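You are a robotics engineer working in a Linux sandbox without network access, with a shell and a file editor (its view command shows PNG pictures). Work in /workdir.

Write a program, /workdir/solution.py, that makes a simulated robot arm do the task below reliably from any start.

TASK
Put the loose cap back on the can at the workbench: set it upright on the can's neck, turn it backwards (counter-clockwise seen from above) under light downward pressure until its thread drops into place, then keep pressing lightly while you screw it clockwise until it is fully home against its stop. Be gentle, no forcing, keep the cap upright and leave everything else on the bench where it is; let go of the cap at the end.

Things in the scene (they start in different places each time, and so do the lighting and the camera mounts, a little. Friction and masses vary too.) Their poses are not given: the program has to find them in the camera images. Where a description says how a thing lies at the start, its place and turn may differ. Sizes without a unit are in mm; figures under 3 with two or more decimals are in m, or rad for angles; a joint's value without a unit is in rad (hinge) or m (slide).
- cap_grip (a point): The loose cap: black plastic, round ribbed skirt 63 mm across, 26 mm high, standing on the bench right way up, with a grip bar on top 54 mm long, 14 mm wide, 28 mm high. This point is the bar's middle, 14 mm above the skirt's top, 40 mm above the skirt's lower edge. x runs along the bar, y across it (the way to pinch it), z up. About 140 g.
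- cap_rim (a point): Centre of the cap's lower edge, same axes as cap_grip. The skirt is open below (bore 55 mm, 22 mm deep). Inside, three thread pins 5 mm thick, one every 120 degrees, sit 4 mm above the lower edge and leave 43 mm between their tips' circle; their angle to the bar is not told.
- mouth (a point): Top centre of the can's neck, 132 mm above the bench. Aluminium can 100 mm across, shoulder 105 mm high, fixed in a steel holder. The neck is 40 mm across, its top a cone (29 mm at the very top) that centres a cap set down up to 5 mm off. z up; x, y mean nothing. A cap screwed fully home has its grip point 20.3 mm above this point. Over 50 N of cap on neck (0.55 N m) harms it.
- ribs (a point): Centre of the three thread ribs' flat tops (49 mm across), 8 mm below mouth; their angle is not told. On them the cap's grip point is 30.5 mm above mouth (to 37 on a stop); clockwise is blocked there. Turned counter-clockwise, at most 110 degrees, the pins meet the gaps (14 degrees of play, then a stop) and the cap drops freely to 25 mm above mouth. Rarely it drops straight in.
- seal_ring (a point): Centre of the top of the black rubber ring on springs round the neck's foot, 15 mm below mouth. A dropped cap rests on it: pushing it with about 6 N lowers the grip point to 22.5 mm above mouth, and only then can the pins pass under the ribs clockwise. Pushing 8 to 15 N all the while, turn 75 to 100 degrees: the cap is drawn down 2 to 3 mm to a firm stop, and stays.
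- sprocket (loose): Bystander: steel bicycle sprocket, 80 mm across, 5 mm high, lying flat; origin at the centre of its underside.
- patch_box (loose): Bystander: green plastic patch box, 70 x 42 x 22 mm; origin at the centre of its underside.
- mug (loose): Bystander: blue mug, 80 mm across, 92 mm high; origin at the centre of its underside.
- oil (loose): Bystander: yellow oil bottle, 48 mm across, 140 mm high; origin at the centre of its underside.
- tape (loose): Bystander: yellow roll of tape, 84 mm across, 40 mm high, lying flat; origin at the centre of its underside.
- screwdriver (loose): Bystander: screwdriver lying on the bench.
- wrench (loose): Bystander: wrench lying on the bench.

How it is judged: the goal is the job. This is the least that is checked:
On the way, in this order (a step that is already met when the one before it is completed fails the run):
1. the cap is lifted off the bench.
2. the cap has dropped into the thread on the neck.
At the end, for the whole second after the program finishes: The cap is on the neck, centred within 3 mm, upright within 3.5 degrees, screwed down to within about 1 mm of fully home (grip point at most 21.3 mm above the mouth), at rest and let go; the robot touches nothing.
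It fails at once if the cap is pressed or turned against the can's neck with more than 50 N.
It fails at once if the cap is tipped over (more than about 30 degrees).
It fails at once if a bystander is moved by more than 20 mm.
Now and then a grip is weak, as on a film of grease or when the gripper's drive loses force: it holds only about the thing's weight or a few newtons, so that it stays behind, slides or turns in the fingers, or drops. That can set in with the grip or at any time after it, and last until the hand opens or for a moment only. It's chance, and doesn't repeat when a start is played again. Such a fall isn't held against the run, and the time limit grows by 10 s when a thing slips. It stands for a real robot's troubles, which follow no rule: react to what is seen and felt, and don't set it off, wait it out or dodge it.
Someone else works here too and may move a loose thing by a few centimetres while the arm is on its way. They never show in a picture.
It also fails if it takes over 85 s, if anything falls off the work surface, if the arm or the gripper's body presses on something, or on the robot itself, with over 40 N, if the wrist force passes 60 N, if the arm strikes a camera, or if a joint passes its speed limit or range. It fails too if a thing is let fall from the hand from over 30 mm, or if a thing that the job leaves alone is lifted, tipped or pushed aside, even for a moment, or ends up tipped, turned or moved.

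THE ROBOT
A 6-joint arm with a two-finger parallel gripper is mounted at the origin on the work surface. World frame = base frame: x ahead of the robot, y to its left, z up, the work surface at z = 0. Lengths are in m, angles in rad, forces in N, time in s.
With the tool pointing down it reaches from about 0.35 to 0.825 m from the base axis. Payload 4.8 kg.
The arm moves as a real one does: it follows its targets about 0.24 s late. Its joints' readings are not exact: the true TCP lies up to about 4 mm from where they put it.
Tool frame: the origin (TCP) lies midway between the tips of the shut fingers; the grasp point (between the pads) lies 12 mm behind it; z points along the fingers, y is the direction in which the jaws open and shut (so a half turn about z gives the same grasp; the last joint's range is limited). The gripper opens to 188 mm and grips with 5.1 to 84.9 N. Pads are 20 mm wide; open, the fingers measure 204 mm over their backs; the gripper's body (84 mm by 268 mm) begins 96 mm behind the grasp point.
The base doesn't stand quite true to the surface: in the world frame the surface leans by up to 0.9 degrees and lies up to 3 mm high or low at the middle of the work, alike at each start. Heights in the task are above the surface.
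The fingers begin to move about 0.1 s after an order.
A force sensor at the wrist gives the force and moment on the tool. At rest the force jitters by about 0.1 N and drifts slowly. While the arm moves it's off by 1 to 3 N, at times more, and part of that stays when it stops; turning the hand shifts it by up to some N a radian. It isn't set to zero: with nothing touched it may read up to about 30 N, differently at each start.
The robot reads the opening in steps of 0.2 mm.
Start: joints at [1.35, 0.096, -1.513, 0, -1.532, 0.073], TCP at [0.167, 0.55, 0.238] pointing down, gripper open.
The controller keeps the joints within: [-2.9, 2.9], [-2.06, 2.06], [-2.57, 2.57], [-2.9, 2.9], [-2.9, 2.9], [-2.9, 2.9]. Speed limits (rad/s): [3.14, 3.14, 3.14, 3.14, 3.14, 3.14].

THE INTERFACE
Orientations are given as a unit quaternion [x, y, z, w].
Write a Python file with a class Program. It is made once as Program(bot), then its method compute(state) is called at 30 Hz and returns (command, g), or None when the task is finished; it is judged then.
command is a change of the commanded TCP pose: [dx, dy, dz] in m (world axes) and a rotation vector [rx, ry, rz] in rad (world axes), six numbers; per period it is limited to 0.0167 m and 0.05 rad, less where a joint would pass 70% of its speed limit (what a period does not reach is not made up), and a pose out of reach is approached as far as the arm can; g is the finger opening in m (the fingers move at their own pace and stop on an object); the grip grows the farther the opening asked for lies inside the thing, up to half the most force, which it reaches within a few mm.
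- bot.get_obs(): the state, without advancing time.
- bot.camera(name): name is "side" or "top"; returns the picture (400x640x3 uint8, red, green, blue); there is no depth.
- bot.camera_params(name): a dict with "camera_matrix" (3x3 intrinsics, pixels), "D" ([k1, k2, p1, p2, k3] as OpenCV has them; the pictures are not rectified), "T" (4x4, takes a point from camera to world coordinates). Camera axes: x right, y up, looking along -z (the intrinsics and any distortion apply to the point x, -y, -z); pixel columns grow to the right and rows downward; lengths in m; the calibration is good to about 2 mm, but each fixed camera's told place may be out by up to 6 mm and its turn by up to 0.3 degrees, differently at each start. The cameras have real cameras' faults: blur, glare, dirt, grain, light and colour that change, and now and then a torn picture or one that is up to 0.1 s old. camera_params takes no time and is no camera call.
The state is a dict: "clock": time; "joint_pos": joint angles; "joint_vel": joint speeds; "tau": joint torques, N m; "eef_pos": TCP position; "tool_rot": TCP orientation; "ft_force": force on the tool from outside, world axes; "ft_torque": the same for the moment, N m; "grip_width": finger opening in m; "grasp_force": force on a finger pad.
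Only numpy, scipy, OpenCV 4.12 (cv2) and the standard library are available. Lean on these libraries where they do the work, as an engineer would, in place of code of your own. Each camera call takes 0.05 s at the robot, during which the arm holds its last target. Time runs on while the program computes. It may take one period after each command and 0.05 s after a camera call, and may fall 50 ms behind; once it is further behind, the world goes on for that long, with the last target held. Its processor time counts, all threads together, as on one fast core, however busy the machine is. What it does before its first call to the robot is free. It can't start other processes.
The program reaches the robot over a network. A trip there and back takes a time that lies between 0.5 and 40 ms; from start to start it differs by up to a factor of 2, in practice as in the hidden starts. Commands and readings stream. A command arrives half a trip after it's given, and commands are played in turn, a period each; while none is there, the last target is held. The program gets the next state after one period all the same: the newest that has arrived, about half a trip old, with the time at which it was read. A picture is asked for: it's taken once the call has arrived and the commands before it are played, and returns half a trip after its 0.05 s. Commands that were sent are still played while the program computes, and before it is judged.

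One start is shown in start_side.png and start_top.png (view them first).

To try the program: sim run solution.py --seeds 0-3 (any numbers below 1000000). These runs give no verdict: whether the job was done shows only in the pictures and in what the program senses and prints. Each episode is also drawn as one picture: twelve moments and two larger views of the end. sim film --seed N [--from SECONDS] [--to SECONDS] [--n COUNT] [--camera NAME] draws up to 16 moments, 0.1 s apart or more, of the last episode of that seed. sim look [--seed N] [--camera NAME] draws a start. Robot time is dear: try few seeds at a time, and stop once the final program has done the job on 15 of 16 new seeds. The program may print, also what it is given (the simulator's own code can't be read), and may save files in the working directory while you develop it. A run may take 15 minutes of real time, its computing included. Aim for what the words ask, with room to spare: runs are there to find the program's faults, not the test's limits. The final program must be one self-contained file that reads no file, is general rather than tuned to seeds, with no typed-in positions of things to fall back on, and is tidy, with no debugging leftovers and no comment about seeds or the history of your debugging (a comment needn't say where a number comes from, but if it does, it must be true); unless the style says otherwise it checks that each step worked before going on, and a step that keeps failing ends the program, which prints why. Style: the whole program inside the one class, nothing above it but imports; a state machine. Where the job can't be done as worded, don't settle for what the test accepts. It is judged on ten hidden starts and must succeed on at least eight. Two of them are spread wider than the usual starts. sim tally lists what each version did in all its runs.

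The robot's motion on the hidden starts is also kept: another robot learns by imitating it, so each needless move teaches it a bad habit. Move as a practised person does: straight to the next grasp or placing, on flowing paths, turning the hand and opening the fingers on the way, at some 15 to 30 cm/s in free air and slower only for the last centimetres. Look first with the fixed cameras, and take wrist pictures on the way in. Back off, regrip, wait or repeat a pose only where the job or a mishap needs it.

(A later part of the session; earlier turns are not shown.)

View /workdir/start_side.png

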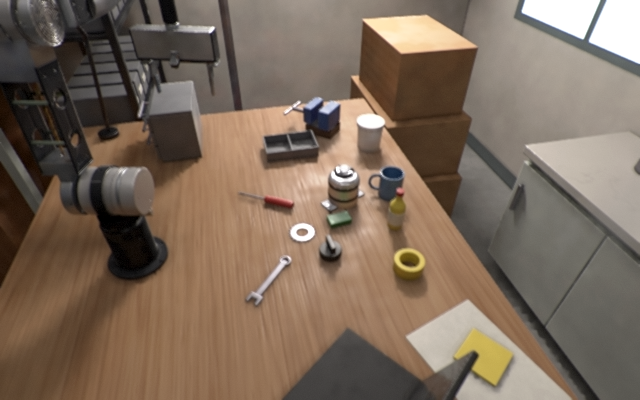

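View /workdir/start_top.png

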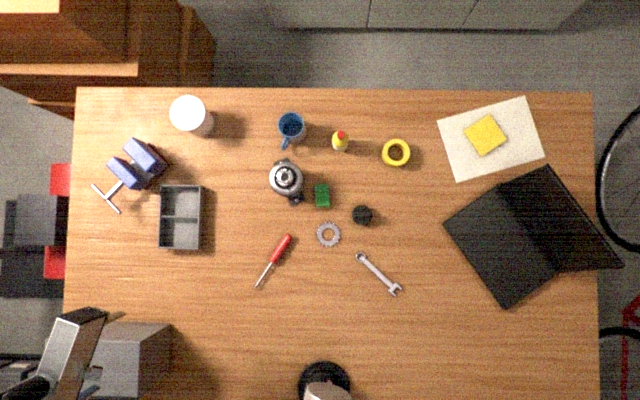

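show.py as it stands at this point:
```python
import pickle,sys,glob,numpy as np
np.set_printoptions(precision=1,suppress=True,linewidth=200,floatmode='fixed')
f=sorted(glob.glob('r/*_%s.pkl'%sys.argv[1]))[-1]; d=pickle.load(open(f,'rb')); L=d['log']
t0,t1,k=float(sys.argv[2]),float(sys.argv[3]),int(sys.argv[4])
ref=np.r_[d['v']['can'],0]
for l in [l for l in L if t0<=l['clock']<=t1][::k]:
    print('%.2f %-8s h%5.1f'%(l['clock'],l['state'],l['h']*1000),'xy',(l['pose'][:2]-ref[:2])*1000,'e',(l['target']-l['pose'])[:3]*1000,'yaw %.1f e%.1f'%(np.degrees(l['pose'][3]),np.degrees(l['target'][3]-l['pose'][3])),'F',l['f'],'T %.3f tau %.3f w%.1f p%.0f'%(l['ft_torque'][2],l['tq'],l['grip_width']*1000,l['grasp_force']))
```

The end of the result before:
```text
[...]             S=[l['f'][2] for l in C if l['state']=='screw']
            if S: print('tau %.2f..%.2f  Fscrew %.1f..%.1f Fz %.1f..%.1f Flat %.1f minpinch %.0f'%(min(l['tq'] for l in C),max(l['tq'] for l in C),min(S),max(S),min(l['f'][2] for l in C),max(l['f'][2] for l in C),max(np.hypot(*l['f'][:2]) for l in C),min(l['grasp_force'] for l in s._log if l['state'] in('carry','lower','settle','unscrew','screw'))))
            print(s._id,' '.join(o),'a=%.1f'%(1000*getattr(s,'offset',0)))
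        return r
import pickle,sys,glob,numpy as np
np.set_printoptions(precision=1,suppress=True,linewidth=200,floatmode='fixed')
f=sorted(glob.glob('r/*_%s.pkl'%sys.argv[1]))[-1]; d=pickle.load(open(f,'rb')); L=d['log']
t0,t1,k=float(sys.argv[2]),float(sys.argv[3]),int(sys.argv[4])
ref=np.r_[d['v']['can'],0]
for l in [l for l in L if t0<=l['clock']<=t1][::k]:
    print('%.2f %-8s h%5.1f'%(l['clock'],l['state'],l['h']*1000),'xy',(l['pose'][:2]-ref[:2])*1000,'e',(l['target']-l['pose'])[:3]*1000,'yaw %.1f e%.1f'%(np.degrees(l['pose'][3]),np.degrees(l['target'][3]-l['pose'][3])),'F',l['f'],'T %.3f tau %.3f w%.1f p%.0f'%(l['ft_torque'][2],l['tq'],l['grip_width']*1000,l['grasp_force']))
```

```bash
cd /workdir && python3 show.py 3232 7.5 16 2
```

```bash
cd /workdir && python3 show.py 3883 7.5 17 3; sim tally | tail -30
```

```text
7.51 carry    h 73.2 xy [ -45.7 -176.9] e [14.3 73.7 -0.2] yaw -19.8 e1.4 F [0.6 0.7 0.8] T 0.253 tau 0.136 w13.7 p42
7.58 carry    h 73.3 xy [ -42.0 -159.6] e [14.3 73.8 -0.3] yaw -19.6 e1.4 F [-0.1  0.4 -0.9] T 0.260 tau 0.158 w13.7 p42
7.64 carry    h 73.3 xy [ -38.3 -142.3] e [14.2 73.8 -0.3] yaw -19.3 e1.4 F [ 0.6  0.8 -0.0] T 0.258 tau 0.139 w13.7 p42
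7.71 carry    h 73.3 xy [ -34.5 -125.0] e [14.2 73.9 -0.3] yaw -19.0 e1.4 F [ 0.4 -0.6 -0.5] T 0.263 tau 0.151 w13.7 p42
7.78 carry    h 73.4 xy [ -30.8 -107.7] e [14.1 73.8 -0.4] yaw -18.7 e1.4 F [ 0.4  0.8 -1.0] T 0.252 tau 0.141 w13.7 p42
7.84 carry    h 73.4 xy [-27.0 -90.4] e [13.6 72.1 -0.5] yaw -18.5 e1.4 F [ 0.7  2.2 -0.6] T 0.256 tau 0.134 w13.7 p42
7.91 carry    h 73.4 xy [-23.3 -73.1] e [12.3 66.4 -1.1] yaw -18.2 e1.3 F [ 1.1  1.0 -0.3] T 0.254 tau 0.147 w13.7 p42
7.97 carry    h 73.4 xy [-19.6 -56.1] e [10.1 56.0 -2.3] yaw -17.9 e1.1 F [ 0.0  0.8 -0.5] T 0.255 tau 0.152 w13.7 p42
8.04 carry    h 73.1 xy [-16.2 -40.2] e [ 7.2 42.4 -3.9] yaw -17.6 e0.9 F [0.5 1.7 0.1] T 0.269 tau 0.135 w13.7 p42
8.11 carry    h 72.6 xy [-13.9 -26.1] e [ 5.0 28.5 -5.5] yaw -17.3 e0.6 F [-0.3  1.0 -0.1] T 0.255 tau 0.137 w13.7 p42
8.18 carry    h 71.6 xy [-12.9 -14.2] e [ 4.0 16.6 -6.8] yaw -16.9 e0.2 F [0.4 1.0 0.4] T 0.257 tau 0.147 w13.7 p42
8.24 carry    h 70.2 xy [-12.8  -5.0] e [ 3.9  7.3 -7.8] yaw -16.6 e-0.1 F [-0.8  3.5 -0.0] T 0.258 tau 0.143 w13.7 p42
8.31 carry    h 68.6 xy [-11.3  -2.8] e [ 2.3  5.1 -8.4] yaw -16.6 e-0.1 F [-0.4  1.5 -0.7] T 0.253 tau 0.138 w13.7 p42
8.38 carry    h 66.6 xy [-10.9  -1.6] e [ 2.0  3.9 -8.7] yaw -16.7 e-0.0 F [ 0.0  0.8 -0.9] T 0.248 tau 0.148 w13.7 p42
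8.50 lower    h 63.0 xy [-9.9  0.3] e [ 1.1  2.1 -7.4] yaw -16.7 e-0.0 F [-0.1 -0.4 -0.4] T 0.252 tau 0.135 w13.7 p42
8.57 lower    h 62.0 xy [-8.9  1.2] e [ 0.3  1.8 -8.7] yaw -16.7 e-0.0 F [0.5 0.2 0.3] T 0.246 tau 0.140 w13.7 p42
8.63 lower    h 61.2 xy [-7.9  1.9] e [ -0.4   1.7 -10.2] yaw -16.7 e-0.0 F [ 0.2 -0.1  0.2] T 0.244 tau 0.146 w13.7 p42
8.70 lower    h 60.0 xy [-6.9  2.2] e [ -1.2   1.7 -11.3] yaw -16.7 e-0.0 F [0.3 0.1 0.9] T 0.263 tau 0.140 w13.7 p42
8.77 lower    h 57.5 xy [-6.8  2.1] e [ -1.3   1.8 -10.6] yaw -16.7 e0.0 F [0.1 0.1 0.4] T 0.247 tau 0.144 w13.7 p42
8.83 lower    h 54.6 xy [-6.8  1.7] e [-1.3  2.2 -8.9] yaw -16.8 e0.1 F [-0.2  0.2  0.3] T 0.250 tau 0.139 w13.7 p42
8.90 lower    h 52.0 xy [-6.6  1.2] e [-1.5  2.7 -7.6] yaw -16.9 e0.1 F [ 0.2  0.1 -0.3] T 0.247 tau 0.139 w13.7 p42
8.97 lower    h 49.8 xy [-6.4  0.5] e [-1.7  3.5 -6.3] yaw -16.9 e0.2 F [ 0.3 -0.2 -0.1] T 0.239 tau 0.144 w13.7 p42
9.03 lower    h 48.0 xy [-6.8  1.3] e [-1.3  2.6 -5.2] yaw -16.8 e0.1 F [0.2 0.0 0.4] T 0.250 tau 0.142 w13.7 p42
9.10 lower    h 46.4 xy [-7.1  2.1] e [-0.9  1.8 -4.3] yaw -16.8 e0.0 F [ 0.4 -0.3 -0.0] T 0.247 tau 0.133 w13.7 p42
9.17 lower    h 45.1 xy [-7.4  2.7] e [-0.6  1.2 -3.8] yaw -16.7 e-0.0 F [ 0.1 -0.5  0.2] T 0.263 tau 0.130 w13.7 p42
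9.23 lower    h 44.1 xy [-7.6  3.1] e [-0.4  0.8 -3.5] yaw -16.7 e-0.1 F [0.4 0.1 0.5] T 0.264 tau 0.149 w13.7 p42
9.30 lower    h 43.1 xy [-7.8  3.4] e [-0.3  0.5 -3.3] yaw -16.6 e-0.1 F [0.5 0.2 0.5] T 0.250 tau 0.147 w13.7 p42
9.37 lower    h 42.3 xy [-7.9  3.6] e [-0.1  0.3 -3.1] yaw -16.6 e-0.1 F [0.1 0.2 0.4] T 0.263 tau 0.148 w13.7 p42
9.43 lower    h 41.4 xy [-7.9  3.7] e [-0.1  0.2 -3.0] yaw -16.6 e-0.1 F [0.1 0.1 0.4] T 0.252 tau 0.137 w13.7 p42
9.50 lower    h 40.6 xy [-8.0  3.7] e [-0.1  0.1 -3.0] yaw -16.6 e-0.1 F [ 0.3 -0.1  0.1] T 0.254 tau 0.138 w13.7 p42
9.57 lower    h 39.9 xy [-8.0  3.8] e [-0.0  0.1 -2.9] yaw -16.6 e-0.1 F [ 0.1 -0.3  0.2] T 0.249 tau 0.150 w13.7 p42
9.63 lower    h 39.1 xy [-8.0  3.7] e [-0.0  0.1 -2.9] yaw -16.6 e-0.1 F [-0.1 -0.3  0.1] T 0.244 tau 0.143 w13.7 p42
9.70 lower    h 38.4 xy [-8.0  3.7] e [-0.0  0.1 -2.9] yaw -16.6 e-0.1 F [ 0.3 -0.1  0.0] T 0.254 tau 0.148 w13.7 p42
9.77 lower    h 37.6 xy [-8.0  3.7] e [-0.0  0.1 -2.9] yaw -16.6 e-0.1 F [ 0.3 -0.3  0.2] T 0.251 tau 0.143 w13.7 p42
9.83 lower    h 36.9 xy [-8.0  3.7] e [-0.0  0.1 -2.9] yaw -16.6 e-0.1 F [ 0.3 -0.0  0.1] T 0.251 tau 0.132 w13.7 p42
9.90 lower    h 36.2 xy [-7.9  3.8] e [-0.1  0.0 -2.9] yaw -16.6 e-0.1 F [ 0.5 -0.3  0.5] T 0.250 tau 0.146 w13.7 p42
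9.97 lower    h 36.0 xy [-7.6  3.9] e [-0.4 -0.1 -3.4] yaw -16.6 e-0.1 F [ 0.5 -0.3  2.0] T 0.249 tau 0.131 w13.7 p42
10.03 lower    h 35.7 xy [-7.4  3.9] e [-0.6 -0.1 -2.0] yaw -16.7 e-0.0 F [ 0.3 -0.5  3.5] T 0.237 tau 0.056 w13.7 p42
10.10 settle   h 35.5 xy [-7.2  3.9] e [-0.8 -0.1 -2.0] yaw -16.7 e-0.0 F [ 0.4 -0.6  5.7] T 0.218 tau -0.031 w13.7 p42
10.17 settle   h 35.2 xy [-7.0  3.8] e [-1.0 -0.0 -1.7] yaw -16.7 e-0.0 F [ 1.4 -0.8  6.3] T 0.258 tau -0.125 w13.7 p42
10.23 settle   h 35.1 xy [-6.9  3.8] e [-1.1 -0.0 -1.6] yaw -16.5 e-0.2 F [ 1.8 -1.0  7.1] T 0.264 tau -0.169 w13.7 p42
10.30 unscrew  h 35.0 xy [-6.8  3.8] e [-1.1 -0.2 -1.5] yaw -16.3 e0.3 F [ 2.3 -1.3  7.3] T 0.275 tau -0.174 w13.7 p42
10.37 unscrew  h 34.8 xy [-6.5  3.9] e [-1.2 -0.5 -1.4] yaw -16.2 e1.3 F [ 2.8 -1.0  6.4] T 0.328 tau -0.081 w13.7 p42
10.43 unscrew  h 34.7 xy [-6.4  3.9] e [-1.2 -0.7 -1.2] yaw -16.1 e2.3 F [ 3.8 -0.9  6.1] T 0.314 tau -0.113 w13.7 p42
10.50 unscrew  h 34.6 xy [-6.4  4.0] e [-1.1 -0.9 -1.1] yaw -15.8 e3.2 F [ 4.0 -0.2  6.6] T 0.255 tau -0.149 w13.7 p42
10.57 unscrew  h 34.5 xy [-6.3  3.9] e [-1.0 -0.9 -1.0] yaw -15.4 e3.9 F [ 4.5 -0.0  6.6] T 0.268 tau -0.159 w13.7 p42
10.63 unscrew  h 34.3 xy [-6.1  3.9] e [-0.9 -1.1 -0.9] yaw -14.7 e4.4 F [5.6 0.4 5.6] T 0.221 tau -0.208 w13.7 p42
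10.70 unscrew  h 33.9 xy [-5.7  4.1] e [-0.8 -1.0 -0.8] yaw -13.7 e1.9 F [6.9 0.7 3.7] T 0.167 tau -0.291 w13.7 p42
10.77 settle   h 33.5 xy [-5.4  4.3] e [-0.7 -1.2 -0.9] yaw -12.7 e0.9 F [7.7 0.9 2.5] T 0.131 tau -0.323 w13.7 p42
10.83 settle   h 33.1 xy [-5.3  4.5] e [-0.3 -1.3 -1.0] yaw -12.1 e0.3 F [8.1 1.3 1.9] T 0.114 tau -0.354 w13.7 p42
10.90 settle   h 32.5 xy [-5.2  4.7] e [ 0.1 -1.4 -0.9] yaw -11.9 e0.1 F [8.0 1.5 2.1] T 0.123 tau -0.345 w13.7 p42
10.97 settle   h 32.0 xy [-5.2  4.8] e [ 0.4 -1.3 -0.6] yaw -11.8 e0.0 F [8.2 1.7 4.2] T 0.133 tau -0.319 w13.7 p42
11.03 unscrew  h 32.0 xy [-5.1  4.8] e [ 0.8 -1.2 -0.4] yaw -11.8 e0.2 F [7.4 2.0 8.1] T 0.143 tau -0.314 w13.7 p42
11.10 unscrew  h 31.9 xy [-5.0  4.8] e [ 0.9 -1.3  0.2] yaw -11.8 e1.3 F [ 6.3  1.8 11.2] T 0.152 tau -0.294 w13.7 p42
11.17 unscrew  h 31.9 xy [-4.9  4.8] e [ 1.0 -1.5  0.8] yaw -11.7 e2.3 F [ 5.0  1.0 12.8] T 0.129 tau -0.295 w13.7 p42
11.23 unscrew  h 31.9 xy [-4.7  5.0] e [ 0.8 -1.8  1.3] yaw -11.4 e3.1 F [ 3.9  0.7 13.1] T 0.137 tau -0.263 w13.7 p42
11.30 unscrew  h 31.9 xy [-4.5  5.1] e [ 0.7 -2.1  1.7] yaw -10.8 e3.7 F [ 3.4  0.1 13.1] T 0.114 tau -0.306 w13.7 p42
11.37 settle   h 31.9 xy [-4.5  5.2] e [ 0.7 -1.7  1.9] yaw -10.1 e-0.4 F [ 3.2  0.6 11.9] T -0.045 tau -0.510 w13.7 p42
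11.43 settle   h 31.9 xy [-4.4  5.2] e [ 0.8 -1.7  1.9] yaw -9.6 e-0.9 F [ 3.2  1.0 10.9] T -0.151 tau -0.633 w13.7 p43
11.50 settle   h 31.9 xy [-4.4  5.2] e [ 0.9 -1.6  1.8] yaw -9.5 e-1.0 F [ 3.2  0.7 10.3] T -0.124 tau -0.238 w13.7 p43
11.57 unscrew  h 31.9 xy [-4.4  5.2] e [ 1.0 -1.6  1.9] yaw -9.7 e-0.6 F [3.3 0.9 9.5] T -0.033 tau -0.090 w13.7 p42
11.63 unscrew  h 31.9 xy [-4.4  5.2] e [ 1.1 -1.7  1.8] yaw -9.9 e0.6 F [3.2 0.4 9.3] T 0.044 tau -0.032 w13.7 p42
11.70 unscrew  h 31.9 xy [-4.4  5.2] e [ 1.2 -1.9  1.9] yaw -10.0 e1.9 F [3.2 0.5 9.3] T 0.036 tau -0.036 w13.7 p42
11.77 let_go   h 31.9 xy [-4.4  5.2] e [0.0 0.0 3.0] yaw -9.9 e0.0 F [3.0 0.5 9.3] T -0.005 tau -0.456 w13.7 p42
11.83 let_go   h 31.9 xy [-4.4  5.2] e [-0.0 -0.0  3.0] yaw -9.7 e-0.2 F [3.0 0.7 9.2] T -0.099 tau -0.551 w13.7 p43
11.90 let_go   h 31.5 xy [-5.1  5.1] e [0.7 0.1 3.4] yaw -9.2 e-0.7 F [2.1 0.6 5.9] T 0.244 tau -0.125 w15.6 p0
11.97 let_go   h 30.4 xy [-7.4  4.0] e [3.0 1.2 4.6] yaw -9.6 e-0.3 F [-0.4  0.1  1.5] T 0.197 tau 0.121 w27.0 p0
12.03 let_go   h 30.4 xy [-7.8  4.1] e [3.3 1.1 4.5] yaw -9.6 e-0.3 F [-0.7 -0.3  2.4] T 0.244 tau 0.139 w39.2 p0
12.10 feel     h 30.6 xy [-7.9  4.1] e [3.5 1.1 3.7] yaw -9.7 e-0.2 F [-0.5 -0.1  1.2] T 0.237 tau 0.135 w42.8 p0
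12.17 feel     h 31.5 xy [-7.2  4.5] e [2.8 0.7 2.1] yaw -9.7 e-0.2 F [ 0.3 -0.1  1.3] T 0.240 tau 0.141 w43.7 p0
12.23 feel     h 32.1 xy [-6.6  4.7] e [2.1 0.4 0.8] yaw -9.7 e-0.2 F [0.2 0.1 1.3] T 0.235 tau 0.136 w43.9 p0
12.30 feel     h 32.4 xy [-6.4  5.0] e [ 2.0  0.2 -0.1] yaw -9.7 e-0.2 F [ 0.6 -0.0  1.3] T 0.239 tau 0.138 w43.9 p0
12.37 feel     h 32.4 xy [-6.3  4.9] e [ 1.8  0.3 -0.8] yaw -9.7 e-0.2 F [ 0.3 -0.3  1.4] T 0.256 tau 0.150 w44.1 p0
12.43 feel     h 32.4 xy [-5.8  5.3] e [ 1.4 -0.1 -1.4] yaw -9.7 e-0.2 F [ 0.4 -0.0  1.5] T 0.246 tau 0.139 w44.1 p0
12.50 feel     h 32.4 xy [-5.2  5.5] e [ 0.8 -0.3 -2.1] yaw -9.7 e-0.2 F [ 0.3 -0.1  1.6] T 0.240 tau 0.139 w44.1 p0
12.57 feel     h 32.4 xy [-4.6  5.5] e [ 0.2 -0.3 -2.8] yaw -9.8 e-0.1 F [0.1 0.1 1.3] T 0.240 tau 0.152 w44.1 p0
12.63 feel     h 32.4 xy [-4.1  5.6] e [-0.3 -0.4 -3.4] yaw -9.8 e-0.1 F [-0.0 -0.1  1.8] T 0.246 tau 0.136 w44.1 p0
12.70 feel     h 32.4 xy [-3.6  5.7] e [-0.9 -0.5 -4.1] yaw -9.8 e-0.1 F [0.1 0.2 1.3] T 0.237 tau 0.144 w44.1 p0
12.77 feel     h 32.4 xy [-3.1  5.8] e [-1.3 -0.6 -4.8] yaw -9.8 e-0.1 F [0.1 0.2 1.4] T 0.252 tau 0.140 w44.1 p0
12.83 feel     h 32.0 xy [-2.9  5.9] e [-1.5 -0.7 -5.1] yaw -9.8 e-0.1 F [0.4 0.5 1.9] T 0.246 tau 0.142 w44.1 p0
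12.90 feel     h 31.0 xy [-3.2  5.7] e [-1.2 -0.5 -4.7] yaw -9.8 e-0.1 F [0.3 0.4 1.2] T 0.247 tau 0.157 w44.1 p0
12.97 feel     h 30.0 xy [-3.5  5.5] e [-0.9 -0.4 -4.4] yaw -9.8 e-0.1 F [0.4 0.2 1.6] T 0.239 tau 0.148 w44.1 p0
13.03 feel     h 29.2 xy [-3.5  5.5] e [-0.9 -0.3 -4.2] yaw -9.8 e-0.1 F [0.3 0.1 3.9] T 0.228 tau 0.141 w44.1 p2
13.10 regrip   h 29.0 xy [-3.6  5.5] e [-0.8 -0.3 -0.9] yaw -9.8 e-0.1 F [-0.1  0.4  6.4] T 0.238 tau 0.138 w44.1 p3
13.17 regrip   h 28.9 xy [-3.6  5.5] e [-0.8 -0.3 -0.8] yaw -9.8 e-0.1 F [0.0 0.8 8.3] T 0.235 tau 0.129 w44.1 p4
13.23 regrip   h 29.0 xy [-2.8  6.9] e [-1.6 -1.7 -0.9] yaw -9.5 e-0.4 F [-0.5  2.1  9.7] T 0.248 tau 0.133 w37.3 p5
13.30 regrip   h 29.2 xy [-2.4  9.1] e [-2.1 -3.9 -1.1] yaw -9.7 e-0.2 F [2.5 3.1 9.4] T 0.023 tau -0.041 w23.6 p6
13.37 regrip   h 30.8 xy [-3.2  5.8] e [-1.2 -0.6 -1.0] yaw -9.7 e-0.2 F [ 1.1 -2.3  7.9] T 0.007 tau -0.075 w13.9 p43
13.43 settle   h 30.7 xy [-3.1  5.4] e [-1.4 -0.2 -1.0] yaw -10.0 e0.1 F [-0.3  0.9 10.1] T 0.126 tau -0.086 w13.9 p43
13.50 settle   h 30.8 xy [-3.1  5.6] e [-1.3 -0.4 -1.0] yaw -9.9 e-0.0 F [ 0.9 -1.1  9.8] T 0.157 tau -0.076 w13.9 p43
13.57 settle   h 30.7 xy [-3.1  5.5] e [-1.3 -0.3 -0.8] yaw -10.0 e0.1 F [-0.0  0.5 10.2] T 0.138 tau -0.081 w13.9 p43
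13.63 unscrew  h 30.7 xy [-3.1  5.5] e [-1.3 -0.4 -0.7] yaw -10.0 e0.7 F [ 0.3  0.2 10.1] T 0.156 tau -0.089 w13.9 p43
13.70 unscrew  h 30.7 xy [-3.1  5.5] e [-1.3 -0.5 -0.6] yaw -10.0 e2.3 F [ 0.1  0.2 10.3] T 0.158 tau -0.209 w13.9 p43
13.77 unscrew  h 30.7 xy [-3.1  5.5] e [-1.3 -0.4 -0.5] yaw -9.8 e0.0 F [ 0.1  0.3 10.2] T 0.073 tau -0.327 w13.9 p43
13.83 let_go   h 30.7 xy [-3.2  5.6] e [ 0.0 -0.0  3.0] yaw -9.4 e-0.3 F [-0.0  0.4 10.7] T -0.118 tau -0.571 w13.9 p44
13.90 let_go   h 30.7 xy [-3.2  5.5] e [ 0.0 -0.0  3.0] yaw -9.2 e-0.5 F [ 0.4  0.7 10.6] T -0.143 tau -0.608 w13.9 p44
13.97 let_go   h 30.6 xy [-2.6  6.7] e [-0.6 -1.2  3.1] yaw -9.0 e-0.7 F [0.2 1.4 8.6] T 0.241 tau 0.097 w20.5 p3
14.03 let_go   h 30.7 xy [-2.8  8.1] e [-0.3 -2.6  3.0] yaw -9.0 e-0.7 F [1.3 1.4 5.9] T 0.248 tau 0.148 w34.4 p2
14.10 feel     h 30.8 xy [-3.6  9.6] e [ 0.4 -4.0  2.6] yaw -8.8 e-0.9 F [2.6 2.4 4.3] T 0.256 tau 0.148 w41.6 p1
14.17 feel     h 30.9 xy [-5.0 10.1] e [ 1.9 -4.5  1.8] yaw -8.6 e-1.0 F [1.8 1.0 3.3] T 0.278 tau 0.169 w43.5 p1
14.23 feel     h 31.1 xy [-5.3  8.9] e [ 2.2 -3.4  1.0] yaw -8.9 e-0.8 F [0.6 1.3 2.4] T 0.239 tau 0.145 w43.9 p0
14.30 feel     h 31.1 xy [-5.1  7.7] e [ 2.0 -2.1  0.3] yaw -9.1 e-0.6 F [-0.0  0.3  2.5] T 0.233 tau 0.130 w43.9 p0
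14.37 feel     h 31.1 xy [-4.7  6.9] e [ 1.6 -1.4 -0.4] yaw -9.2 e-0.4 F [-0.2  0.5  1.9] T 0.244 tau 0.138 w43.9 p0
14.43 feel     h 31.1 xy [-4.5  6.4] e [ 1.3 -0.9 -1.1] yaw -9.3 e-0.3 F [0.4 0.6 1.9] T 0.244 tau 0.149 w44.1 p0
14.50 feel     h 31.1 xy [-4.4  6.2] e [ 1.2 -0.7 -1.7] yaw -9.4 e-0.3 F [-0.1  0.9  2.6] T 0.253 tau 0.156 w44.1 p1
14.57 feel     h 31.0 xy [-4.3  6.2] e [ 1.2 -0.7 -2.3] yaw -9.4 e-0.2 F [-0.3  1.2  3.0] T 0.263 tau 0.153 w44.1 p1
14.63 feel     h 30.9 xy [-4.3  6.2] e [ 1.1 -0.7 -2.9] yaw -9.4 e-0.2 F [-0.6  1.7  3.5] T 0.268 tau 0.163 w44.1 p1
14.70 feel     h 30.8 xy [-4.3  6.2] e [ 1.2 -0.6 -1.0] yaw -9.5 e-0.2 F [-1.2  2.0  4.2] T 0.265 tau 0.168 w44.1 p2
14.77 regrip   h 30.8 xy [-4.3  6.2] e [ 1.2 -0.7 -0.9] yaw -9.5 e-0.2 F [-1.2  2.1  4.7] T 0.270 tau 0.172 w44.1 p2
14.83 regrip   h 30.8 xy [-4.1  6.3] e [ 0.9 -0.7 -1.0] yaw -9.5 e-0.2 F [-1.2  2.3  5.5] T 0.277 tau 0.181 w42.2 p3
14.90 regrip   h 31.0 xy [-1.6  7.6] e [-1.6 -2.0 -1.1] yaw -9.5 e-0.1 F [-0.1  3.4  6.6] T 0.263 tau 0.157 w30.8 p3
14.97 regrip   h 31.1 xy [-1.5  5.8] e [-1.7 -0.2 -1.2] yaw -9.8 e0.2 F [1.5 0.6 5.8] T 0.256 tau 0.005 w15.8 p3
15.03 settle   h 31.0 xy [-1.3  4.1] e [-1.9  1.6 -1.3] yaw -10.1 e0.5 F [-1.7  3.5  5.4] T 0.230 tau -0.147 w13.9 p44
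15.10 settle   h 31.1 xy [-1.4  4.4] e [-1.8  1.2 -1.4] yaw -10.0 e0.3 F [ 0.4 -0.2  6.2] T 0.187 tau -0.212 w13.9 p43
15.17 settle   h 31.1 xy [-1.4  4.4] e [-1.8  1.3 -1.4] yaw -9.9 e0.3 F [0.1 0.5 6.0] T 0.148 tau -0.255 w13.9 p44
15.23 unscrew  h 31.1 xy [-1.4  4.4] e [-1.8  1.2 -1.5] yaw -9.9 e0.4 F [0.0 0.8 5.6] T 0.136 tau -0.271 w13.9 p44
15.30 unscrew  h 31.0 xy [-1.4  4.4] e [-1.8  1.2 -1.5] yaw -9.8 e1.5 F [-0.0  0.8  7.5] T 0.118 tau -0.292 w13.9 p44
15.37 unscrew  h 31.0 xy [-1.4  4.4] e [-1.8  1.2 -1.4] yaw -9.7 e0.0 F [-0.0  0.9  7.9] T 0.102 tau -0.325 w13.9 p44
15.43 let_go   h 31.0 xy [-1.4  4.4] e [-0.0 -0.0  0.0] yaw -9.4 e-0.2 F [-0.0  1.0  8.1] T 0.043 tau -0.384 w13.9 p44
15.50 let_go   h 31.0 xy [-1.4  4.4] e [-0.0 -0.0  0.0] yaw -9.3 e-0.3 F [0.1 0.7 8.2] T 0.050 tau -0.383 w13.9 p44
15.57 let_go   h 30.8 xy [-1.9  2.2] e [0.5 2.2 0.2] yaw -9.0 e-0.6 F [ 1.6 -2.1  8.8] T 0.248 tau -0.014 w20.5 p4
15.63 let_go   h 30.3 xy [-1.6 -0.3] e [0.3 4.7 0.8] yaw -9.4 e-0.2 F [-1.8  2.2  9.5] T 0.234 tau 0.143 w34.2 p4
15.70 feel     h 29.8 xy [-1.6 -2.2] e [0.3 6.6 0.9] yaw -9.3 e-0.3 F [ 0.2 -2.6  8.6] T 0.277 tau 0.173 w41.6 p3
15.77 feel     h 29.4 xy [-1.8 -2.4] e [0.4 6.8 0.6] yaw -9.3 e-0.3 F [-0.8 -2.3  7.5] T 0.274 tau 0.186 w43.5 p3
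15.83 feel     h 29.3 xy [-1.8 -2.5] e [0.5 6.9 0.4] yaw -9.4 e-0.2 F [-0.9 -2.2  7.6] T 0.269 tau 0.183 w43.9 p3
15.90 regrip   h 29.2 xy [-1.8 -2.4] e [0.5 6.8 0.5] yaw -9.4 e-0.2 F [-1.2 -1.8  8.1] T 0.272 tau 0.181 w43.9 p3
15.97 regrip   h 29.2 xy [-1.8 -2.5] e [0.4 6.9 0.5] yaw -9.6 e-0.0 F [-1.2 -1.8  9.0] T 0.231 tau 0.145 w42.2 p7
```

```text
7.52 lower    h 44.5 xy [-10.5  13.2] e [-0.1  0.2 -3.6] yaw -50.5 e-0.1 F [-0.3  1.0 -0.1] T 0.107 tau 0.145 w13.7 p42
7.62 lower    h 43.0 xy [-10.5  13.4] e [-0.0 -0.0 -3.2] yaw -50.6 e-0.1 F [-0.4  0.7 -0.2] T 0.100 tau 0.148 w13.7 p42
7.72 lower    h 41.8 xy [-10.5  13.4] e [-0.0 -0.1 -3.0] yaw -50.6 e-0.1 F [-0.2  0.7 -0.4] T 0.101 tau 0.139 w13.7 p42
7.82 lower    h 40.6 xy [-10.5  13.4] e [-0.0 -0.1 -2.9] yaw -50.6 e-0.1 F [ 0.1  0.6 -0.0] T 0.102 tau 0.141 w13.7 p42
7.92 lower    h 39.4 xy [-10.5  13.4] e [ 0.0 -0.1 -2.8] yaw -50.6 e-0.1 F [-0.3  1.2 -0.0] T 0.101 tau 0.143 w13.7 p42
8.02 lower    h 38.3 xy [-10.5  13.4] e [-0.0 -0.1 -2.8] yaw -50.6 e-0.1 F [-0.1  0.7 -0.1] T 0.107 tau 0.140 w13.7 p42
8.12 lower    h 37.7 xy [-10.5  13.4] e [ 0.0 -0.1 -3.3] yaw -50.6 e-0.1 F [-0.4  0.8  2.2] T 0.104 tau 0.138 w13.7 p42
8.22 settle   h 37.4 xy [-10.6  13.4] e [ 0.0 -0.1 -2.1] yaw -50.6 e-0.1 F [-0.2  1.5  5.6] T 0.107 tau 0.145 w13.7 p42
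8.32 settle   h 37.2 xy [-10.6  13.5] e [ 0.0 -0.1 -1.9] yaw -50.6 e-0.1 F [-0.3  1.5  7.6] T 0.100 tau 0.158 w13.7 p42
8.42 centre   h 37.1 xy [-10.6  13.5] e [-0.2 -0.6 -1.7] yaw -50.6 e-0.1 F [-0.3  1.6  8.2] T 0.097 tau 0.162 w13.7 p42
8.52 centre   h 37.0 xy [-10.6  13.5] e [-0.5 -1.5 -1.5] yaw -50.6 e-0.1 F [-0.3  1.6  8.6] T 0.095 tau 0.126 w13.7 p42
8.62 centre   h 37.0 xy [-10.6  13.5] e [-0.7 -2.3 -1.4] yaw -50.6 e-0.1 F [-0.3  1.6  8.7] T 0.106 tau -0.007 w13.7 p42
8.72 centre   h 37.0 xy [-10.6  13.5] e [-1.0 -3.2 -1.3] yaw -50.5 e-0.1 F [-0.4  1.6  8.7] T 0.102 tau -0.148 w13.7 p42
8.82 centre   h 36.9 xy [-10.7  13.5] e [-1.3 -4.0 -1.0] yaw -50.5 e-0.2 F [-0.3  1.9  9.1] T 0.106 tau -0.141 w13.7 p42
8.92 centre   h 36.9 xy [-10.7  13.5] e [-1.5 -4.9 -0.8] yaw -50.4 e-0.3 F [-0.6  1.7  9.4] T 0.103 tau -0.143 w13.7 p42
9.02 centre   h 36.9 xy [-10.7  13.5] e [-1.8 -5.8 -0.5] yaw -50.3 e-0.4 F [-0.4  1.7  9.9] T 0.090 tau -0.146 w13.7 p42
9.12 centre   h 36.8 xy [-10.8  13.5] e [-2.0 -6.6 -0.2] yaw -50.2 e-0.5 F [-0.3  1.8  9.9] T 0.096 tau -0.142 w13.7 p42
9.22 centre   h 36.8 xy [-10.8  13.0] e [-2.3 -7.0  0.0] yaw -50.1 e-0.5 F [0.1 3.2 9.6] T 0.114 tau -0.140 w13.7 p42
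9.32 centre   h 35.9 xy [-10.9  12.0] e [-0.7 -1.9  1.0] yaw -50.1 e-0.5 F [-0.2  2.4  6.7] T 0.147 tau -0.115 w13.7 p42
9.42 settle   h 35.8 xy [-10.8  10.7] e [-0.8 -0.4  0.5] yaw -50.2 e-0.5 F [-0.6  2.1  4.1] T 0.087 tau -0.040 w13.7 p42
9.52 settle   h 34.9 xy [-11.4   8.9] e [-0.2  1.3  0.2] yaw -50.5 e-0.2 F [-0.0  0.9  0.7] T 0.110 tau 0.122 w13.7 p42
9.62 settle   h 35.1 xy [-11.3   8.6] e [-0.3  1.7 -0.6] yaw -50.8 e0.1 F [0.6 1.1 2.0] T 0.074 tau 0.132 w13.7 p42
9.72 settle   h 35.1 xy [-11.2   8.4] e [-0.4  1.9 -1.2] yaw -51.0 e0.4 F [1.4 0.9 2.4] T 0.066 tau -0.146 w13.7 p42
9.82 settle   h 35.1 xy [-11.2   8.4] e [-0.3  1.9 -1.4] yaw -51.0 e0.3 F [1.5 0.7 3.5] T 0.068 tau -0.186 w13.7 p42
9.92 settle   h 35.0 xy [-11.3   8.3] e [-0.1  2.0 -1.3] yaw -50.9 e0.2 F [2.4 0.6 4.8] T 0.065 tau -0.197 w13.7 p42
10.02 unscrew  h 34.9 xy [-11.3   8.3] e [-0.1  1.8 -1.2] yaw -50.9 e1.5 F [3.0 0.7 5.5] T 0.050 tau -0.217 w13.7 p42
10.12 unscrew  h 34.8 xy [-11.3   8.3] e [-0.3  1.5 -1.2] yaw -50.7 e3.0 F [2.8 0.6 6.4] T -0.018 tau -0.288 w13.7 p42
10.22 settle   h 34.7 xy [-11.4   8.0] e [ 0.4  2.4 -1.0] yaw -49.9 e-0.5 F [2.4 0.4 7.6] T -0.086 tau -0.370 w13.7 p42
10.32 settle   h 34.6 xy [-11.4   7.7] e [ 0.6  2.7 -0.9] yaw -49.7 e-0.7 F [3.2 0.2 6.7] T 0.119 tau 0.158 w13.7 p42
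10.42 settle   h 34.6 xy [-11.3   8.0] e [ 0.7  2.3 -1.1] yaw -50.1 e-0.4 F [ 3.2 -1.1  5.7] T -0.054 tau 0.019 w13.7 p42
10.52 unscrew  h 34.7 xy [-11.3   8.2] e [ 0.5  1.8 -1.1] yaw -50.3 e1.0 F [ 2.1 -1.6  6.3] T -0.059 tau 0.029 w13.7 p42
10.62 unscrew  h 34.6 xy [-11.2   8.3] e [ 0.6  1.9 -1.0] yaw -50.2 e0.0 F [ 1.0 -0.8  9.3] T -0.098 tau -0.393 w13.7 p42
10.72 let_go   h 34.6 xy [-11.3   8.1] e [0.0 0.2 3.0] yaw -49.7 e-0.4 F [ 1.1 -1.3  9.6] T -0.097 tau -0.409 w13.7 p42
10.82 let_go   h 32.8 xy [-13.2  10.2] e [ 1.9 -1.9  4.8] yaw -49.3 e-0.8 F [-1.0 -1.3  1.2] T 0.097 tau 0.029 w20.5 p0
10.92 let_go   h 33.2 xy [-15.1  11.4] e [ 3.9 -3.1  4.3] yaw -49.4 e-0.7 F [-0.0  2.0  2.6] T 0.098 tau 0.140 w39.2 p0
11.02 feel     h 33.7 xy [-14.8  11.0] e [ 3.6 -2.7  2.9] yaw -49.5 e-0.6 F [-0.2  0.5  2.4] T 0.085 tau 0.140 w43.5 p0
11.12 feel     h 34.2 xy [-13.9  10.6] e [ 2.6 -2.3  1.4] yaw -49.7 e-0.4 F [-0.2  1.0  1.3] T 0.096 tau 0.146 w43.9 p0
11.22 feel     h 34.8 xy [-13.2  10.0] e [ 2.0 -1.7 -0.2] yaw -49.8 e-0.3 F [-0.5  0.9  1.8] T 0.097 tau 0.144 w43.9 p0
11.32 feel     h 34.9 xy [-12.5   9.3] e [ 1.2 -1.0 -1.3] yaw -49.9 e-0.2 F [-0.4  1.0  1.8] T 0.096 tau 0.143 w44.1 p0
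11.42 feel     h 34.9 xy [-11.8   8.6] e [ 0.5 -0.3 -2.3] yaw -50.0 e-0.1 F [-0.5  1.4  1.7] T 0.086 tau 0.147 w44.1 p0
11.52 feel     h 34.9 xy [-11.1   7.8] e [-0.1  0.5 -3.3] yaw -50.0 e-0.1 F [-0.3  0.8  1.6] T 0.076 tau 0.151 w44.1 p0
11.62 feel     h 34.9 xy [-10.3   7.8] e [-0.9  0.5 -4.3] yaw -50.0 e-0.1 F [-0.6  1.4  1.5] T 0.098 tau 0.146 w44.1 p0
11.72 feel     h 34.3 xy [-9.7  7.7] e [-1.5  0.6 -4.7] yaw -50.0 e-0.1 F [-0.2  1.0  1.2] T 0.091 tau 0.139 w44.1 p0
11.82 feel     h 33.1 xy [-9.7  7.7] e [-1.6  0.6 -4.5] yaw -50.0 e-0.1 F [-0.2  0.8  1.9] T 0.099 tau 0.135 w44.1 p0
11.92 feel     h 31.3 xy [-10.3   7.8] e [-0.9  0.5 -3.7] yaw -50.0 e-0.1 F [-0.4  0.9  1.4] T 0.095 tau 0.148 w44.1 p0
12.02 feel     h 29.8 xy [-10.8   7.9] e [-0.5  0.5 -3.2] yaw -50.0 e-0.1 F [-0.3  0.9  1.7] T 0.089 tau 0.141 w44.1 p0
12.12 feel     h 28.5 xy [-11.0   7.9] e [-0.2  0.4 -2.9] yaw -50.0 e-0.1 F [-0.2  0.8  1.5] T 0.094 tau 0.147 w44.1 p0
12.22 feel     h 27.3 xy [-11.2   7.9] e [-0.1  0.4 -2.7] yaw -50.0 e-0.1 F [-0.2  1.1  1.8] T 0.105 tau 0.137 w44.1 p0
12.32 feel     h 26.2 xy [-11.2   7.9] e [-0.0  0.4 -2.6] yaw -50.0 e-0.1 F [-0.2  0.9  1.3] T 0.095 tau 0.142 w44.1 p0
12.42 feel     h 25.2 xy [-11.3   7.9] e [ 0.0  0.4 -2.6] yaw -50.0 e-0.1 F [-0.2  1.2  1.7] T 0.095 tau 0.145 w44.1 p0
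12.52 feel     h 24.1 xy [-11.3   7.9] e [ 0.1  0.4 -2.5] yaw -50.0 e-0.1 F [-0.1  1.4  1.7] T 0.104 tau 0.141 w44.1 p0
12.62 feel     h 23.1 xy [-11.3   8.0] e [ 0.1  0.4 -2.6] yaw -50.0 e-0.1 F [-0.1  1.1  1.8] T 0.103 tau 0.153 w44.1 p1
12.72 feel     h 22.5 xy [-11.3   8.0] e [ 0.0  0.4 -2.9] yaw -50.0 e-0.1 F [-0.6  1.2  3.3] T 0.105 tau 0.184 w44.1 p1
12.82 feel     h 21.7 xy [-11.3   8.0] e [ 0.1  0.4 -1.0] yaw -50.0 e-0.1 F [-0.5  1.2  4.0] T 0.104 tau 0.153 w44.1 p1
12.92 regrip   h 20.9 xy [-11.3   8.0] e [ 0.0  0.4 -0.2] yaw -50.0 e-0.1 F [-0.7  1.2  4.9] T 0.111 tau 0.153 w44.1 p2
13.02 regrip   h 20.8 xy [-10.0   8.4] e [-1.3 -0.1 -0.1] yaw -49.9 e-0.2 F [0.3 1.6 5.1] T 0.102 tau 0.146 w30.8 p2
13.12 regrip   h 22.5 xy [-9.0  9.2] e [-2.2 -0.9 -0.1] yaw -50.4 e0.3 F [0.6 2.5 5.5] T -0.083 tau -0.120 w14.1 p42
13.22 load     h 22.5 xy [-9.3  9.7] e [-2.0 -1.3 -1.4] yaw -50.3 e0.2 F [-0.3  1.4  5.9] T -0.006 tau -0.120 w14.1 p43
13.32 load     h 22.5 xy [-9.3  9.6] e [-2.0 -1.3 -2.4] yaw -50.3 e0.2 F [-0.0  1.6  6.3] T -0.016 tau -0.099 w14.1 p43
13.42 load     h 22.0 xy [-9.3  9.6] e [-2.0 -1.2 -2.0] yaw -50.3 e0.2 F [-0.4  1.7  7.1] T -0.023 tau -0.277 w14.1 p43
13.52 screw    h 21.2 xy [-9.3  9.6] e [-2.0 -1.1 -1.2] yaw -50.3 e-0.0 F [-0.2  1.6  8.0] T -0.018 tau -0.267 w14.1 p43
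13.62 screw    h 20.9 xy [-9.3  9.6] e [-1.7 -0.9 -0.9] yaw -50.3 e-1.8 F [-0.5  1.6  8.5] T -0.023 tau -0.135 w14.1 p43
13.72 screw    h 20.8 xy [-9.3  9.6] e [-1.4 -0.6 -0.8] yaw -50.6 e-3.5 F [-0.2  1.4  8.3] T 0.087 tau 0.138 w14.1 p43
13.82 screw    h 20.5 xy [-9.3  9.7] e [-1.0 -0.4 -0.6] yaw -51.2 e-5.0 F [0.1 1.5 7.9] T 0.129 tau 0.197 w13.9 p44
13.92 screw    h 20.2 xy [-9.2  9.8] e [-0.7 -0.3 -0.4] yaw -52.6 e-5.6 F [-0.3  1.1  7.9] T 0.217 tau 0.289 w13.9 p44
14.02 screw    h 19.8 xy [-9.0  9.9] e [-0.5 -0.1 -0.3] yaw -54.4 e-6.3 F [-0.5  1.7  7.9] T 0.223 tau 0.292 w13.9 p44
14.12 screw    h 19.3 xy [-8.8 10.1] e [-0.3  0.0  0.1] yaw -56.4 e-7.2 F [-0.2  1.2  8.7] T 0.219 tau 0.302 w13.9 p44
14.22 screw    h 18.9 xy [-8.5 10.3] e [0.1 0.1 0.5] yaw -58.7 e-8.3 F [0.3 1.3 9.4] T 0.231 tau 0.309 w13.9 p44
14.32 screw    h 18.5 xy [-8.3 10.4] e [0.7 0.3 0.9] yaw -61.4 e-9.6 F [ 0.4  1.5 11.2] T 0.214 tau 0.305 w13.7 p44
14.42 screw    h 18.5 xy [-7.9 10.6] e [1.0 0.3 0.9] yaw -64.4 e-10.9 F [-0.4  1.2 13.0] T 0.270 tau 0.381 w13.7 p44
14.52 screw    h 18.5 xy [-7.3 10.9] e [1.2 0.3 1.0] yaw -68.0 e-11.6 F [-0.4  1.3 12.8] T 0.263 tau 0.377 w13.7 p44
14.62 screw    h 18.5 xy [-6.6 11.1] e [1.3 0.1 1.0] yaw -71.9 e-12.0 F [ 0.2  0.9 12.7] T 0.267 tau 0.368 w13.7 p44
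14.72 screw    h 18.5 xy [-5.8 11.4] e [ 1.4 -0.0  0.9] yaw -76.0 e-12.2 F [ 0.4  1.7 12.9] T 0.254 tau 0.374 w13.7 p44
14.82 screw    h 18.5 xy [-5.0 11.5] e [ 1.5 -0.1  0.9] yaw -80.3 e-12.2 F [-0.7  1.4 13.0] T 0.241 tau 0.378 w13.7 p44
14.92 screw    h 18.5 xy [-4.2 11.6] e [ 1.5 -0.3  0.9] yaw -84.5 e-12.3 F [-0.2  1.4 12.6] T 0.242 tau 0.375 w13.7 p44
15.02 screw    h 18.5 xy [-3.4 11.7] e [ 1.5 -0.5  0.9] yaw -88.8 e-12.3 F [ 0.2  1.4 12.5] T 0.228 tau 0.379 w13.7 p44
15.12 screw    h 18.5 xy [-2.5 11.7] e [ 1.6 -0.6  0.9] yaw -93.1 e-12.3 F [-0.5  2.0 12.7] T 0.231 tau 0.378 w13.7 p44
15.22 screw    h 18.5 xy [-1.8 11.6] e [ 1.5 -0.8  0.9] yaw -97.4 e-12.3 F [-0.9  1.4 13.5] T 0.226 tau 0.389 w13.7 p44
15.32 screw    h 18.6 xy [-0.9 11.5] e [ 1.5 -0.9  0.9] yaw -101.7 e-12.3 F [-0.6  1.5 13.2] T 0.212 tau 0.378 w13.7 p44
15.42 screw    h 18.6 xy [-0.1 11.4] e [ 1.4 -1.2  0.9] yaw -105.9 e-11.9 F [-0.6  1.1 13.5] T 0.208 tau 0.382 w13.7 p44
15.52 screw    h 18.6 xy [ 0.6 11.3] e [ 1.1 -1.3  0.9] yaw -110.1 e-10.7 F [-0.7  1.3 13.7] T 0.187 tau 0.370 w13.7 p44
15.62 screw    h 18.6 xy [ 1.3 11.1] e [ 0.7 -1.4  0.9] yaw -114.0 e-9.2 F [-1.1  1.4 13.3] T 0.184 tau 0.361 w13.7 p44
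15.72 screw    h 18.6 xy [ 1.9 11.0] e [ 0.5 -1.5  0.9] yaw -117.4 e-7.6 F [-0.3  1.2 13.4] T 0.174 tau 0.376 w13.7 p44
15.82 screw    h 18.6 xy [ 2.4 10.9] e [ 0.2 -1.5  0.9] yaw -120.2 e-6.3 F [ 0.1  1.0 12.7] T 0.173 tau 0.367 w13.7 p44
15.92 screw    h 18.6 xy [ 2.8 10.7] e [ 0.0 -1.5  0.9] yaw -122.5 e-5.1 F [-0.4  1.4 12.8] T 0.170 tau 0.364 w13.7 p44
16.02 screw    h 18.6 xy [ 3.1 10.6] e [-0.1 -1.5  0.9] yaw -124.3 e-4.2 F [-0.1  0.8 12.8] T 0.161 tau 0.366 w13.7 p44
16.12 screw    h 18.6 xy [ 3.3 10.5] e [-0.3 -1.4  0.9] yaw -125.8 e-3.5 F [-0.7  1.4 12.9] T 0.166 tau 0.364 w13.7 p44
16.22 screw    h 18.6 xy [ 3.5 10.4] e [-0.4 -1.4  0.9] yaw -126.9 e-3.0 F [-0.7  1.1 12.8] T 0.159 tau 0.369 w13.7 p44
16.32 screw    h 18.6 xy [ 3.7 10.4] e [-0.4 -1.4  0.9] yaw -127.8 e-2.8 F [ 0.0  1.2 13.1] T 0.146 tau 0.360 w13.7 p44
16.42 screw    h 18.6 xy [ 3.8 10.3] e [-0.4 -1.5  0.9] yaw -128.6 e-2.7 F [-0.3  1.0 13.4] T 0.160 tau 0.362 w13.7 p44
16.52 screw    h 18.6 xy [ 3.9 10.2] e [-0.4 -1.5  0.9] yaw -129.4 e-2.6 F [-0.5  1.2 13.2] T 0.156 tau 0.365 w13.7 p44
16.62 screw    h 18.6 xy [ 4.0 10.2] e [-0.4 -1.5  0.9] yaw -130.1 e-2.6 F [-0.5  1.2 13.1] T 0.159 tau 0.362 w13.7 p44
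16.72 screw    h 18.6 xy [ 4.1 10.1] e [-0.4 -1.6  0.9] yaw -130.8 e-2.6 F [-0.3  1.3 13.0] T 0.159 tau 0.373 w13.7 p44
16.82 screw    h 18.6 xy [ 4.2 10.1] e [-0.4 -1.6  0.9] yaw -131.5 e-2.6 F [-0.2  1.1 12.7] T 0.160 tau 0.366 w13.7 p44
16.92 screw    h 18.6 xy [ 4.3 10.0] e [-0.5 -1.6  0.9] yaw -132.2 e-2.6 F [-0.7  1.1 12.8] T 0.161 tau 0.366 w13.7 p44
versions 1-3: 21 runs
version 4, e2.py: 1 runs, on seeds 0; peak wrist force 3 N, highest fall 0 mm, largest shift of a thing to be left alone 0 mm
version 5, dev.py: 1 runs, on seeds 0; peak wrist force 10 N, highest fall 0 mm, largest shift of a thing to be left alone 0 mm
version 6, dev.py: 2 runs, on seeds 4-5; peak wrist force 10 N, highest fall 0 mm, largest shift of a thing to be left alone 0 mm
version 7, dev.py: 3 runs, on seeds 4-6; peak wrist force 17 N, highest fall 2 mm, largest shift of a thing to be left alone 0 mm
version 8, dev.py: 6 runs, on seeds 7-12; peak wrist force 15 N, highest fall 1 mm, largest shift of a thing to be left alone 0 mm
version 9, e3.py: 1 runs, on seeds 0; peak wrist force 61 N, highest fall 0 mm, largest shift of a thing to be left alone 0 mm
version 10, dev.py: 6 runs, on seeds 8-9,12-15; peak wrist force 13 N, highest fall 0 mm, largest shift of a thing to be left alone 0 mm
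version 11, dev2.py: 1 runs, on seeds 16; peak wrist force 15 N, highest fall 46 mm, largest shift of a thing to be left alone 0 mm
version 12, dev2.py: 1 runs, on seeds 17; peak wrist force 7 N, highest fall 0 mm, largest shift of a thing to be left alone 0 mm
version 13, dev2.py: 1 runs, on seeds 17; peak wrist force 10 N, highest fall 0 mm, largest shift of a thing to be left alone 0 mm
version 14, solution.py as it stands: 8 runs, on seeds 100-107; peak wrist force 22 N, highest fall 0 mm, largest shift of a thing to be left alone 0 mm
version 15, dev.py: 3 runs, on seeds 103-104,106; peak wrist force 14 N, highest fall 4 mm, largest shift of a thing to be left alone 0 mm
```

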